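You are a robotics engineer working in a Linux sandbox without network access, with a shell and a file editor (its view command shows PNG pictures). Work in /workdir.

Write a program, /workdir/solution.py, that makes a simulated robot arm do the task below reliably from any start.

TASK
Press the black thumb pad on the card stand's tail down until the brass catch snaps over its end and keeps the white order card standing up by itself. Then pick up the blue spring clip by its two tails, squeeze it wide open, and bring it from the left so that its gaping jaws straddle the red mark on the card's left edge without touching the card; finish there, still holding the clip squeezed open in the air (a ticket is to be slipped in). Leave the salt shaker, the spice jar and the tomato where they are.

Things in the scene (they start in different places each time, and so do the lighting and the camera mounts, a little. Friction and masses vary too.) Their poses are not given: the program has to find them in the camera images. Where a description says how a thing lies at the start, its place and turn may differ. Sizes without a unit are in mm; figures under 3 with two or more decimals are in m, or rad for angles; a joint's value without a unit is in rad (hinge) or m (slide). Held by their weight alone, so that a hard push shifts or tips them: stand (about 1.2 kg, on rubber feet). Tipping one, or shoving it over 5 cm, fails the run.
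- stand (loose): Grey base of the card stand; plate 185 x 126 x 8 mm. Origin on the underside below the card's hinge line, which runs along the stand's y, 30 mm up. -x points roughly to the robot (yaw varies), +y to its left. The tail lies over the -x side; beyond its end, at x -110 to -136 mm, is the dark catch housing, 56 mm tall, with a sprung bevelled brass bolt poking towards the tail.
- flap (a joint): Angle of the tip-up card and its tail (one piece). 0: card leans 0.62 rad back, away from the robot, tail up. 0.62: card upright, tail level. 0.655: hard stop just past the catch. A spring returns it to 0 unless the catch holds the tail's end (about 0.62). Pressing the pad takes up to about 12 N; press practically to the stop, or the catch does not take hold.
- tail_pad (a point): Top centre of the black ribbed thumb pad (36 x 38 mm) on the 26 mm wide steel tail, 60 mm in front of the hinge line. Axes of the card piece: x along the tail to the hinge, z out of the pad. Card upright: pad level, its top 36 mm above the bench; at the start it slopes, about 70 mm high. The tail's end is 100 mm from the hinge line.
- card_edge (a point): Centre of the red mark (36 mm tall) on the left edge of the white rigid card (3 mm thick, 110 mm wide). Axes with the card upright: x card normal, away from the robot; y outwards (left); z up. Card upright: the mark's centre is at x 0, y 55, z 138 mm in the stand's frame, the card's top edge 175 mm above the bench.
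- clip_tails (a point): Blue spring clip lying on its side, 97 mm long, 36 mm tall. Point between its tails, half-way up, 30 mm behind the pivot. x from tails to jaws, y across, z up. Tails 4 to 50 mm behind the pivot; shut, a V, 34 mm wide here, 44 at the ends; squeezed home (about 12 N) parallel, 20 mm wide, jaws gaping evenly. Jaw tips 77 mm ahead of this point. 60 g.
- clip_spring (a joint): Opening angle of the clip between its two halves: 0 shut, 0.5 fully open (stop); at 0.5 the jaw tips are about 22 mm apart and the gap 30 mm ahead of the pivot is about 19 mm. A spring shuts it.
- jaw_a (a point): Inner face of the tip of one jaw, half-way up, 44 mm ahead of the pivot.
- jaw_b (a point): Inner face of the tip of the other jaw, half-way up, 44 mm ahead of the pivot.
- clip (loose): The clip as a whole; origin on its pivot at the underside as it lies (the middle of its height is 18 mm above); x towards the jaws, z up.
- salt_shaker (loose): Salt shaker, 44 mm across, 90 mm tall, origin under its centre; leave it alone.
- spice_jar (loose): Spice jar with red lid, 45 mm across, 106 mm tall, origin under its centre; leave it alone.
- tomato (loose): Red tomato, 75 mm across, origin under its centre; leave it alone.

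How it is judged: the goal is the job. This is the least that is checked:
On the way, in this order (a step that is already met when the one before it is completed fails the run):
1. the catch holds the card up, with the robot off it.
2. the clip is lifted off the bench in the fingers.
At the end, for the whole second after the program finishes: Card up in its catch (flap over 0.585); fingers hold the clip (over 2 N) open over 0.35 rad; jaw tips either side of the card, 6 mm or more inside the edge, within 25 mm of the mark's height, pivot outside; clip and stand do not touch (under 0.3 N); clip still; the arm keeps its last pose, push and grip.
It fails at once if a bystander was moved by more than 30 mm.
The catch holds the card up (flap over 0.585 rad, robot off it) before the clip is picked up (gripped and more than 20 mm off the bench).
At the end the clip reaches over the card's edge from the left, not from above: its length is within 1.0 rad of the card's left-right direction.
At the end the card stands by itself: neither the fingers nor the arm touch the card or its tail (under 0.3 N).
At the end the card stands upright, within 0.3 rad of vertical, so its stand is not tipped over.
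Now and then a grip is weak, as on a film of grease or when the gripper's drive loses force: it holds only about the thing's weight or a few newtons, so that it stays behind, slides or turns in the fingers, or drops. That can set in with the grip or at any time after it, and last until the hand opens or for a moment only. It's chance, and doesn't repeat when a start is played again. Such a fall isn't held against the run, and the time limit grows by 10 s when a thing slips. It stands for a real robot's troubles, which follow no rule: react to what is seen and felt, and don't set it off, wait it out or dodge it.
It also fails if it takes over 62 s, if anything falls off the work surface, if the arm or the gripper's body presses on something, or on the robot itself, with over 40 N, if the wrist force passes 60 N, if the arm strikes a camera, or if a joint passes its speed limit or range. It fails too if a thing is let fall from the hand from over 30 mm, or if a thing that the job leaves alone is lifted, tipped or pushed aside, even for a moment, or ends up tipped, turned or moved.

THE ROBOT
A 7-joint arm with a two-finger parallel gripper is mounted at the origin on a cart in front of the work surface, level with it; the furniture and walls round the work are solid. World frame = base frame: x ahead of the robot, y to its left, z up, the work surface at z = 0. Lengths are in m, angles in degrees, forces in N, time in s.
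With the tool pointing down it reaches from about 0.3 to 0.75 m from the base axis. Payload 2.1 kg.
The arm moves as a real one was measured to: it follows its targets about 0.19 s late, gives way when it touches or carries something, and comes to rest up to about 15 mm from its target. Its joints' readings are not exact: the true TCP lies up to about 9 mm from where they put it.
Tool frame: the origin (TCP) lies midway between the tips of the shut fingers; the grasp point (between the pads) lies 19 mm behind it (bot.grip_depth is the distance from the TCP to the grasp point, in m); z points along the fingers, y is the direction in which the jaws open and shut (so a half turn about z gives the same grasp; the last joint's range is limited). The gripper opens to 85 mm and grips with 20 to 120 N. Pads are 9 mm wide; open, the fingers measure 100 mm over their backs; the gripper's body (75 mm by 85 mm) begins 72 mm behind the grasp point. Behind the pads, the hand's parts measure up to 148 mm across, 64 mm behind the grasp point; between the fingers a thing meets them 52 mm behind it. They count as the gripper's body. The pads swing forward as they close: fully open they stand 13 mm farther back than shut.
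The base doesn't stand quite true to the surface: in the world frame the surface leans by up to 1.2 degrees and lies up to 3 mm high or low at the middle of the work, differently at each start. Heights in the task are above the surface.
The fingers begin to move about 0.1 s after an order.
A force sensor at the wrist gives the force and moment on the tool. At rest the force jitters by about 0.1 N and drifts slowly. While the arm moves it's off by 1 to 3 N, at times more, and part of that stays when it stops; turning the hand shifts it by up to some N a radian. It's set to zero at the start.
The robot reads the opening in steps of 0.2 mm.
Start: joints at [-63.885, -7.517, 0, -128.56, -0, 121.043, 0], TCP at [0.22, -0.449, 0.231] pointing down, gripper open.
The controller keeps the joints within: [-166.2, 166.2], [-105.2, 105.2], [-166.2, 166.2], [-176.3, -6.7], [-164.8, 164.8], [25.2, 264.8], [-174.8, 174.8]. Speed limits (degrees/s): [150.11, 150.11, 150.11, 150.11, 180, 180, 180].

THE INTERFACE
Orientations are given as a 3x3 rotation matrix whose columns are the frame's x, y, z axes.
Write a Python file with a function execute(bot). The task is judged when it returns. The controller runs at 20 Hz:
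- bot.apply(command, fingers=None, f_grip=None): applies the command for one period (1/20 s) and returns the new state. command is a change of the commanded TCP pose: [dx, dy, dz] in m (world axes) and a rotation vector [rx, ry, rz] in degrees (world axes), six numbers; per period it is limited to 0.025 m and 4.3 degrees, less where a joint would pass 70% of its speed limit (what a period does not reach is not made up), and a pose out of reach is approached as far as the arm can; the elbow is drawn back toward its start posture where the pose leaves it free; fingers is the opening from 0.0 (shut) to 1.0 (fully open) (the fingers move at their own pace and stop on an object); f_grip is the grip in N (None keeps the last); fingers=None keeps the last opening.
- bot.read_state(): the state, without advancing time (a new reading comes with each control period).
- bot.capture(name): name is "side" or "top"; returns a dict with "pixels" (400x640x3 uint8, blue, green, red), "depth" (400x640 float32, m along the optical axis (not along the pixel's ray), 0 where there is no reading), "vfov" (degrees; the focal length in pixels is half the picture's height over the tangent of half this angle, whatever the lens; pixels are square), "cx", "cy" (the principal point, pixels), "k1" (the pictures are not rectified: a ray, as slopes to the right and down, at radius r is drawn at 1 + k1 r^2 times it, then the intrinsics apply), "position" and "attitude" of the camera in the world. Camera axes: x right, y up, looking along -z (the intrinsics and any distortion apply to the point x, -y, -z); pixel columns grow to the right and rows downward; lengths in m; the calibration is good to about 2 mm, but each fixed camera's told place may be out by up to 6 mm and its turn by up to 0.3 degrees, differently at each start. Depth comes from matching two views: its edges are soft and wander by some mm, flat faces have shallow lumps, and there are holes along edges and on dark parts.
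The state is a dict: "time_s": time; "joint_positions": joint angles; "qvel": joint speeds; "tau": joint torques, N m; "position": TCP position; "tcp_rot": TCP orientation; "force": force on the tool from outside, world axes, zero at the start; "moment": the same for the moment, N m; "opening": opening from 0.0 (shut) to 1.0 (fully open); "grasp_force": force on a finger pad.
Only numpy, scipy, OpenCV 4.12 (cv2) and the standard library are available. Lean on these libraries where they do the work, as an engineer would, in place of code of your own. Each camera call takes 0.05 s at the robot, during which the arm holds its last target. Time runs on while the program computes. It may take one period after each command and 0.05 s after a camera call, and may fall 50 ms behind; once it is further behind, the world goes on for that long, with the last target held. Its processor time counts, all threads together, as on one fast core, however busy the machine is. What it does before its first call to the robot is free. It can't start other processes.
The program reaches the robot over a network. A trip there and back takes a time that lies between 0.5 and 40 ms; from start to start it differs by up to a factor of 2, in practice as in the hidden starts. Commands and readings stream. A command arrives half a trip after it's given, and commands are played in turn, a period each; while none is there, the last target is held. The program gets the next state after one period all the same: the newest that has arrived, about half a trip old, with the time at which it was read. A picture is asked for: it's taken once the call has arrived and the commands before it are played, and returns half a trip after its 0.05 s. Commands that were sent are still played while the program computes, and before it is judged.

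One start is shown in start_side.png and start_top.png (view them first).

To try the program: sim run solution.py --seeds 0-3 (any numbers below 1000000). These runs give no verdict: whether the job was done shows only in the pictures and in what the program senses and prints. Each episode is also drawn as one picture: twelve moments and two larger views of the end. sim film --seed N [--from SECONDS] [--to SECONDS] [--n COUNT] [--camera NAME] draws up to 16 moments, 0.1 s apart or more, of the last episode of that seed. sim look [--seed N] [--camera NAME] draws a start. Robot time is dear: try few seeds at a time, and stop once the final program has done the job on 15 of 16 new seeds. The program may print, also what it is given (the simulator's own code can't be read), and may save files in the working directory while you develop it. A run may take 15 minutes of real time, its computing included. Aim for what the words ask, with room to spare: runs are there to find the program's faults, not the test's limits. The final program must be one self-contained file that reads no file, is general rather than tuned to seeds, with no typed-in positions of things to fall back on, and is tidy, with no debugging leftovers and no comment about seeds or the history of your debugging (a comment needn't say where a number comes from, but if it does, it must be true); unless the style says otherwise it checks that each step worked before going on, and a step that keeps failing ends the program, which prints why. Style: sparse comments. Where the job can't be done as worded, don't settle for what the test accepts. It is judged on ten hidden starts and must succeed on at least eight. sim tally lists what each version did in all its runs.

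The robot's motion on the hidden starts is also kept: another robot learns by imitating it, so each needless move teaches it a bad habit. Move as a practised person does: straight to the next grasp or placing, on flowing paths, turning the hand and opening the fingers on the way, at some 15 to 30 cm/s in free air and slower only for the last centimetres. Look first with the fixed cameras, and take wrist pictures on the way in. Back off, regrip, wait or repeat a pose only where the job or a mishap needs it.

View /workdir/start_side.png

View /workdir/start_top.png

```bash
cd /workdir; ls -la; sim --help; sim run --help; sim look --help; sim film --help; nproc; python3 -c "import scipy,numpy,sys;print(scipy.__version__,numpy.__version__,sys.version)"; python3 -c "import matplotlib"
```

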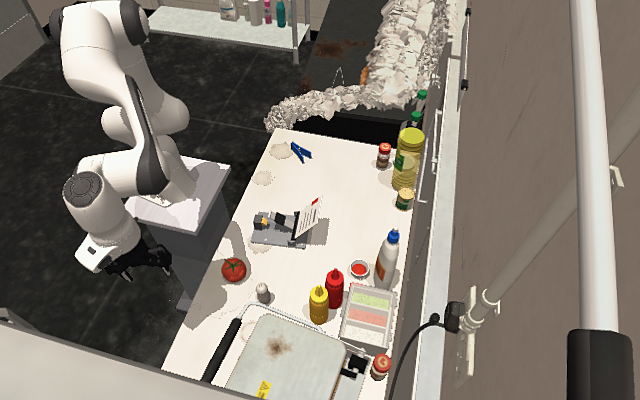

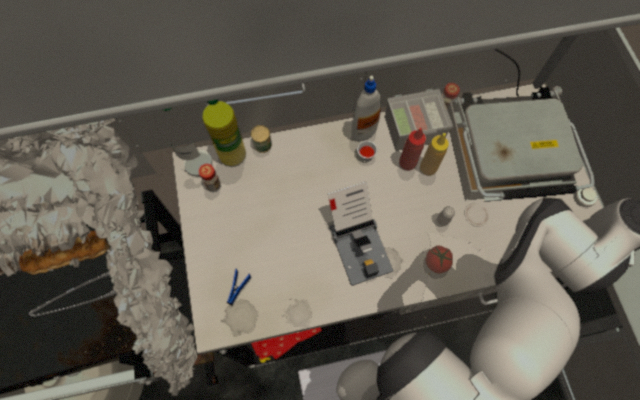

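```text
total 768
drwxr-xr-x  3 agent agent   4096 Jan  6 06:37 .
drwxr-xr-x 23 root  root    4096 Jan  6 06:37 ..
drwxr-xr-x  2 agent agent   4096 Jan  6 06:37 pics
-rw-r--r--  1 agent agent 365782 Jan  1  1970 start_side.png
-rw-r--r--  1 agent agent 402511 Jan  1  1970 start_top.png
usage: sim [-h] {run,look,film,tally} ...

positional arguments:
  {run,look,film,tally}

options:
  -h, --help            show this help message and exit
usage: sim run [-h] [--seeds SEEDS] [--film] program

positional arguments:
  program

options:
  -h, --help     show this help message and exit
  --seeds SEEDS
  --film
usage: sim look [-h] [--seed SEED] [--camera CAMERA]

options:
  -h, --help       show this help message and exit
  --seed SEED
  --camera CAMERA
usage: sim film [-h] [--seed SEED] [--from START] [--to STOP] [--n N]
                [--camera CAMERA]

options:
  -h, --help       show this help message and exit
  --seed SEED
  --from START
  --to STOP
  --n N
  --camera CAMERA
4
1.16.1 2.3.5 3.13.15 (main, Aug  5 2026, 12:25:43) [GCC 15.3.0]
Traceback (most recent call last):
  File "<string>", line 1, in <module>
    import matplotlib
ModuleNotFoundError: No module named 'matplotlib'
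```

```bash
cd /workdir; mkdir -p data; cat > cap.py <<'E'
import numpy as np, pickle, os, time
def execute(bot):
    d={'s':bot.read_state()}
    for n in ('top','side'):
        d[n]=bot.capture(n)
    d['top2']=bot.capture('top')
    k=len(os.listdir('/workdir/data'))
    pickle.dump(d,open(f'/workdir/data/c{k}.pkl','wb'))
    print(k,d['s'],bot.grip_depth,[a for a in dir(bot) if a[0]!='_'])
    for n in ('top','side'):
        print({a:b for a,b in d[n].items() if a not in('pixels','depth')})
E
time sim run cap.py --seeds 0; ls data pics; sim tally
```

```text
seed 0: ran (1.46 s)
  peaks (forces smoothed over 0.04 s; joint_speed as a share of its limit): {'wrist_N': 0.04, 'joint_speed': 0.0}
  printed:
    0 {'time_s': 0.0, 'joint_positions': array([-6.38850212e+01, -7.31069047e+00,  4.37568072e-04, -1.28543010e+02,
           -1.31219128e-05,  1.21039007e+02,  4.26140045e-04]), 'qvel': array([-0.16256222, -0.04869406, -0.13561106,  0.00428035,  0.07045099,
            0.23825752,  0.03877179]), 'tau': array([ -0.15218981, -26.54657754,  -0.27113665,  23.51130079,
             0.67815373,   2.48887404,   0.07230595]), 'position': array([ 0.21997389, -0.44871735,  0.22964385]), 'tcp_rot': array([[ 4.40171647e-01, -8.97912419e-01, -1.48619118e-03],
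           [-8.97907310e-01, -4.40174156e-01,  3.02897564e-03],
           [-3.37393779e-03,  1.19272913e-06, -9.99994308e-01]]), 'force': array([0., 0., 0.]), 'moment': array([-0.00397239, -0.00256949, -0.0059751 ]), 'grasp_force': 0.0, 'opening': 1.0004683840749415} 0.0187 ['PlanningError', 'apply', 'capture', 'grip_depth', 'read_state']
    {'vfov': 44.31363744638818, 'cx': 322.7527831899599, 'cy': 200.6457906534094, 'k1': -0.03141510684086679, 'position': array([0.08940663, 0.12787692, 1.32197294]), 'attitude': array([[-0.27120995,  0.89489326, -0.35441672],
           [-0.96248625, -0.25523886,  0.09205073],
           [-0.00808534,  0.36608629,  0.93054578]])}
    {'vfov': 52.7534209718617, 'cx': 319.4103701739343, 'cy': 201.30065979552614, 'k1': -0.041775938062027194, 'position': array([ 0.72198025, -0.7889595 ,  1.13638395]), 'attitude': array([[ 0.97517403, -0.16806266,  0.14418933],
           [ 0.22107438,  0.77628683, -0.59034302],
           [-0.01271766,  0.60756375,  0.7941691 ]])}
1 run
data:
c0.pkl

pics:
version 1, cap.py: 1 runs, on seeds 0; peak wrist force 0 N, highest fall 0 mm, largest shift of a thing to be left alone 0 mm
The program as it stands hasn't run.

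real	0m8.520s
user	0m0.033s
sys	0m0.009s
```

```bash
cd /workdir; sim run cap.py --seeds 1-11 | grep -A1 -E "position': array\(\[ ?0\.[0-9]+, +-?0\.[0-9]+ *, +1" | grep vfov | cut -c1-200; ls data pics
cat > v.py <<'E'
import pickle,numpy as np,cv2
for n in('top','side'):
    ims=[pickle.load(open(f'data/c{k}.pkl','rb'))[n]['pixels'] for k in range(12)]
    cv2.imwrite(f'pics/all_{n}.png',np.vstack([np.hstack(ims[i*3:i*3+3]) for i in range(4)]))
E
python3 v.py
```

View /workdir/pics/all_top.png

View /workdir/pics/all_side.png

```text
    {'vfov': 44.31363744638818, 'cx': 322.7527831899599, 'cy': 200.6457906534094, 'k1': -0.03141510684086679, 'position': array([0.11052872, 0.13333421, 1.32016939]), 'attitude': array([[-0.33156075, 
    {'vfov': 52.7534209718617, 'cx': 319.4103701739343, 'cy': 201.30065979552614, 'k1': -0.041775938062027194, 'position': array([ 0.75846064, -0.76999188,  1.16293182]), 'attitude': array([[ 0.967312
    {'vfov': 44.31363744638818, 'cx': 322.7527831899599, 'cy': 200.6457906534094, 'k1': -0.03141510684086679, 'position': array([0.07027635, 0.105751  , 1.34137875]), 'attitude': array([[-0.29655046, 
    {'vfov': 52.7534209718617, 'cx': 319.4103701739343, 'cy': 201.30065979552614, 'k1': -0.041775938062027194, 'position': array([ 0.74017976, -0.79235365,  1.14999125]), 'attitude': array([[ 0.975046
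    {'vfov': 44.31363744638818, 'cx': 322.7527831899599, 'cy': 200.6457906534094, 'k1': -0.03141510684086679, 'position': array([0.06381417, 0.11627546, 1.32592896]), 'attitude': array([[-0.27583281, 
    {'vfov': 52.7534209718617, 'cx': 319.4103701739343, 'cy': 201.30065979552614, 'k1': -0.041775938062027194, 'position': array([ 0.69825938, -0.78543139,  1.15383559]), 'attitude': array([[ 0.971867
    {'vfov': 44.31363744638818, 'cx': 322.7527831899599, 'cy': 200.6457906534094, 'k1': -0.03141510684086679, 'position': array([0.10634374, 0.13473249, 1.31740587]), 'attitude': array([[-0.317428  , 
    {'vfov': 52.7534209718617, 'cx': 319.4103701739343, 'cy': 201.30065979552614, 'k1': -0.041775938062027194, 'position': array([ 0.74191925, -0.76587563,  1.16960563]), 'attitude': array([[ 9.687288
    {'vfov': 44.31363744638818, 'cx': 322.7527831899599, 'cy': 200.6457906534094, 'k1': -0.03141510684086679, 'position': array([0.06583538, 0.10724858, 1.34115676]), 'attitude': array([[-0.2905943 , 
    {'vfov': 52.7534209718617, 'cx': 319.4103701739343, 'cy': 201.30065979552614, 'k1': -0.041775938062027194, 'position': array([ 0.75054548, -0.80112808,  1.13704493]), 'attitude': array([[ 0.968961
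    {'vfov': 44.31363744638818, 'cx': 322.7527831899599, 'cy': 200.6457906534094, 'k1': -0.03141510684086679, 'position': array([0.09229576, 0.10688016, 1.34998257]), 'attitude': array([[-0.23365466, 
    {'vfov': 52.7534209718617, 'cx': 319.4103701739343, 'cy': 201.30065979552614, 'k1': -0.041775938062027194, 'position': array([ 0.74105086, -0.78537462,  1.16366131]), 'attitude': array([[ 0.974061
    {'vfov': 52.7534209718617, 'cx': 319.4103701739343, 'cy': 201.30065979552614, 'k1': -0.041775938062027194, 'position': array([ 0.71277631, -0.81365964,  1.1267385 ]), 'attitude': array([[ 0.968580
    {'vfov': 44.31363744638818, 'cx': 322.7527831899599, 'cy': 200.6457906534094, 'k1': -0.03141510684086679, 'position': array([0.07348391, 0.13895438, 1.33437138]), 'attitude': array([[-0.32245143, 
    {'vfov': 44.31363744638818, 'cx': 322.7527831899599, 'cy': 200.6457906534094, 'k1': -0.03141510684086679, 'position': array([0.08094363, 0.13505896, 1.34156671]), 'attitude': array([[-0.21788262, 
    {'vfov': 52.7534209718617, 'cx': 319.4103701739343, 'cy': 201.30065979552614, 'k1': -0.041775938062027194, 'position': array([ 0.75582666, -0.78777893,  1.15144608]), 'attitude': array([[ 0.970007
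    {'vfov': 44.31363744638818, 'cx': 322.7527831899599, 'cy': 200.6457906534094, 'k1': -0.03141510684086679, 'position': array([0.09627407, 0.11633706, 1.35217141]), 'attitude': array([[-0.34723163, 
    {'vfov': 52.7534209718617, 'cx': 319.4103701739343, 'cy': 201.30065979552614, 'k1': -0.041775938062027194, 'position': array([ 0.75167253, -0.76465056,  1.13536549]), 'attitude': array([[ 0.960319
    {'vfov': 52.7534209718617, 'cx': 319.4103701739343, 'cy': 201.30065979552614, 'k1': -0.041775938062027194, 'position': array([ 0.71791494, -0.77141354,  1.15117451]), 'attitude': array([[ 0.969879
data:
c0.pkl
c1.pkl
c10.pkl
c11.pkl
c2.pkl
c3.pkl
c4.pkl
c5.pkl
c6.pkl
c7.pkl
c8.pkl
c9.pkl

pics:
```

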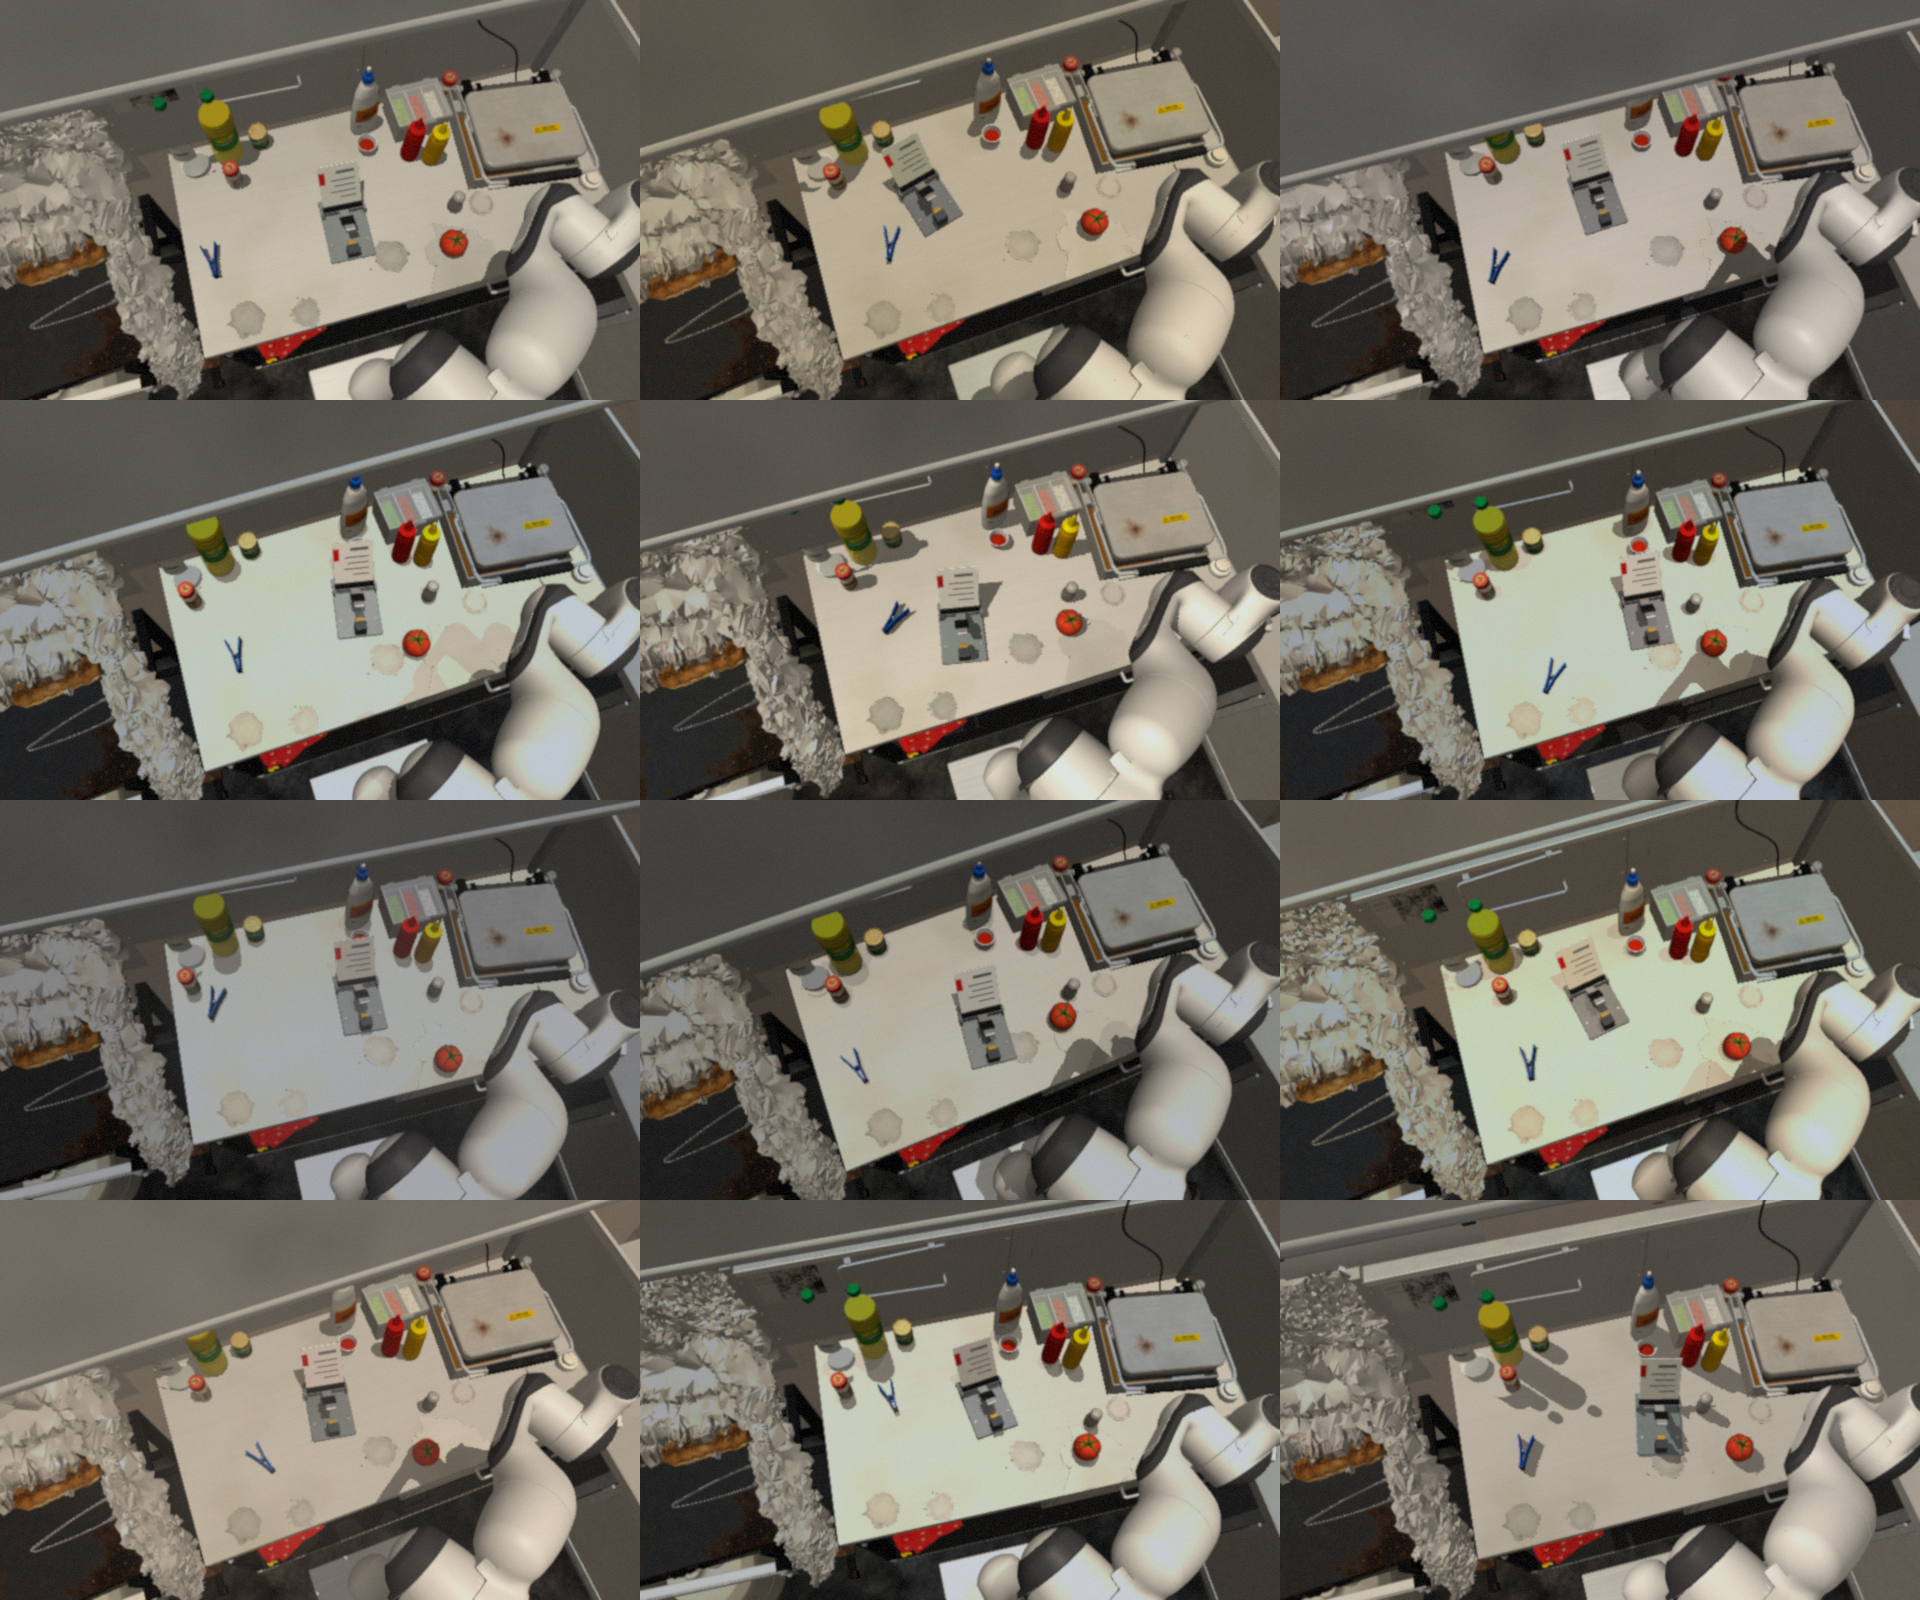

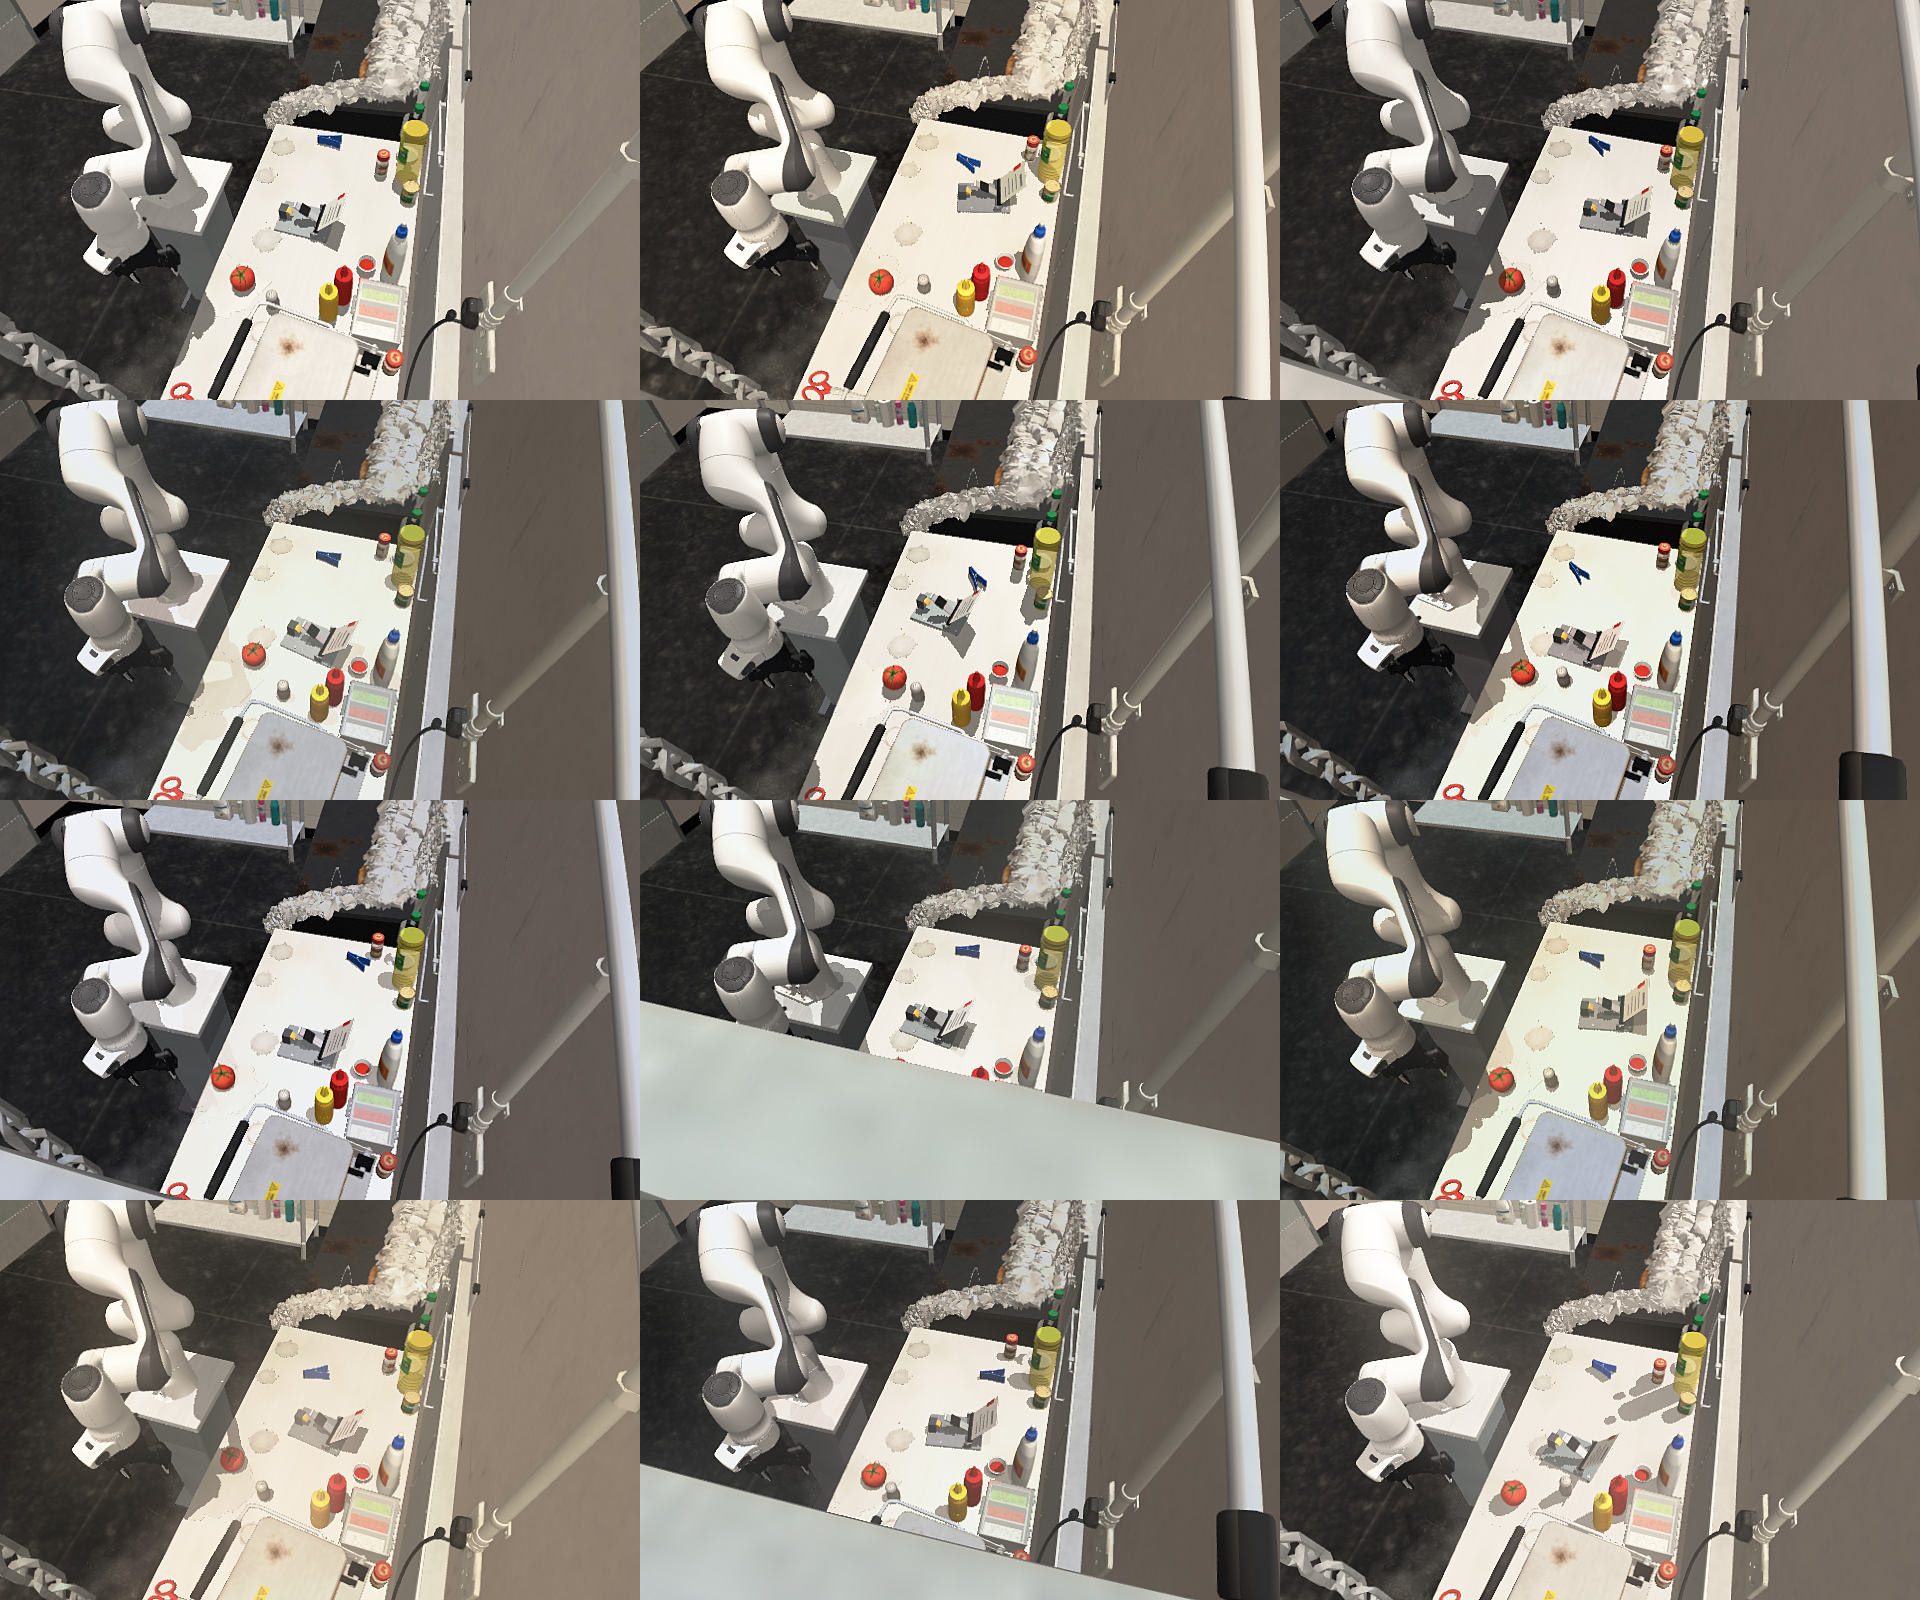

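```bash
cd /workdir; cat > lib.py <<'E'
import pickle,numpy as np,cv2
def load(k): return pickle.load(open(f'/workdir/data/c{k}.pkl','rb'))
def rays(c):
    f=200/np.tan(np.radians(c['vfov'])/2)
    u,v=np.meshgrid(np.arange(640),np.arange(400))
    xd=(u-c['cx'])/f; yd=(v-c['cy'])/f
    x,y=xd.copy(),yd.copy()
    for _ in range(5):
        s=1+c['k1']*(x*x+y*y); x=xd/s;y=yd/s
    return np.stack([x,-y,-np.ones_like(x)],-1)@c['attitude'].T
def cloud(c): return c['position']+rays(c)*c['depth'][...,None]
def proj(c,P):
    f=200/np.tan(np.radians(c['vfov'])/2)
    q=(np.asarray(P)-c['position'])@c['attitude']
    x=q[...,0]/-q[...,2];y=q[...,1]/q[...,2]
    s=1+c['k1']*(x*x+y*y)
    return np.stack([c['cx']+f*x*s,c['cy']+f*y*s],-1)
E
cat > v.py <<'E'
from lib import *
d=load(0)
rows=[]
for n,(u,v,w,h) in (('top',(185,150,200,140)),('side',(240,120,200,140))):
    c=d[n];P=cloud(c)
    z=cv2.applyColorMap(np.clip((P[...,2]+.02)/.18*255,0,255).astype(np.uint8),cv2.COLORMAP_TURBO); z[c['depth']==0]=0
    rows.append(np.hstack([cv2.resize(a[v:v+h,u:u+w],None,fx=5,fy=5,interpolation=cv2.INTER_NEAREST) for a in (c['pixels'],z)]))
cv2.imwrite('pics/a.png',np.vstack(rows))
for k in range(12):
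  d=load(k)
  for n in('top','side'):
    c=d[n];P=cloud(c)[c['depth']>0]
    P=P[(P[:,0]>.33)&(P[:,0]<.72)&(abs(P[:,1]-.08)<.3)&(abs(P[:,2])<.03)]
    A=np.c_[P[:,:2]-[.5,.1],np.ones(len(P))];m=np.ones(len(P),bool)
    for i in range(6):
        w=np.linalg.lstsq(A[m],P[m,2],rcond=None)[0];r=P[:,2]-A@w;m=abs(r)<2.5*r[m].std()
    print(k,n,(w*1000).round(1),(r[m].std()*1000).round(2),end=' | ')
  print()
d=load(0);print(np.std((d['top']['depth']-d['top2']['depth'])[200:280,240:300]),np.std((d['top']['pixels'].astype(float)-d['top2']['pixels'])[200:280,240:300]))
E
python3 v.py
```

View /workdir/pics/a.png

```text
0 top [-2.3  7.6  5.5] 3.32 | 0 side [-5.3 13.3 -2.3] 3.11 | 
1 top [-16.6   2.5  -2.5] 3.22 | 1 side [-15.7  -0.7  -4.7] 3.11 | 
2 top [16.5  0.3  0.1] 3.27 | 2 side [20.6  0.9 -5.5] 3.0 | 
3 top [-13.5  -6.1  -2.6] 3.22 | 3 side [-15.4  -5.1   2.6] 3.3 | 
4 top [ 3.1 14.   7.1] 3.2 | 4 side [ 5.8 19.1 -1.8] 3.15 | 
5 top [-2.4 12.5 -4.1] 3.37 | 5 side [-2.  15.9  1.3] 3.28 | 
6 top [-13.9  -1.8   9. ] 3.3 | 6 side [-6.   0.9 -0.7] 3.5 | 
7 top [11.6 15.   3.1] 3.15 | 7 side [ 7.6 13.8 -0.4] 3.25 | 
8 top [-7.9 -1.   1.7] 3.31 | 8 side [-9.3 -2.5 -1.2] 3.25 | 
9 top [-14.4  10.8   0.9] 3.28 | 9 side [-17.7   8.2   5.5] 3.0 | 
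10 top [-10.3  -7.2   2.5] 3.26 | 10 side [-13.1  -4.6  -5.1] 3.25 | 
11 top [  5.7 -11.2  -7.4] 3.36 | 11 side [ 7.  -9.8 -2.7] 3.41 | 
0.11911415 2.105757510790723
```

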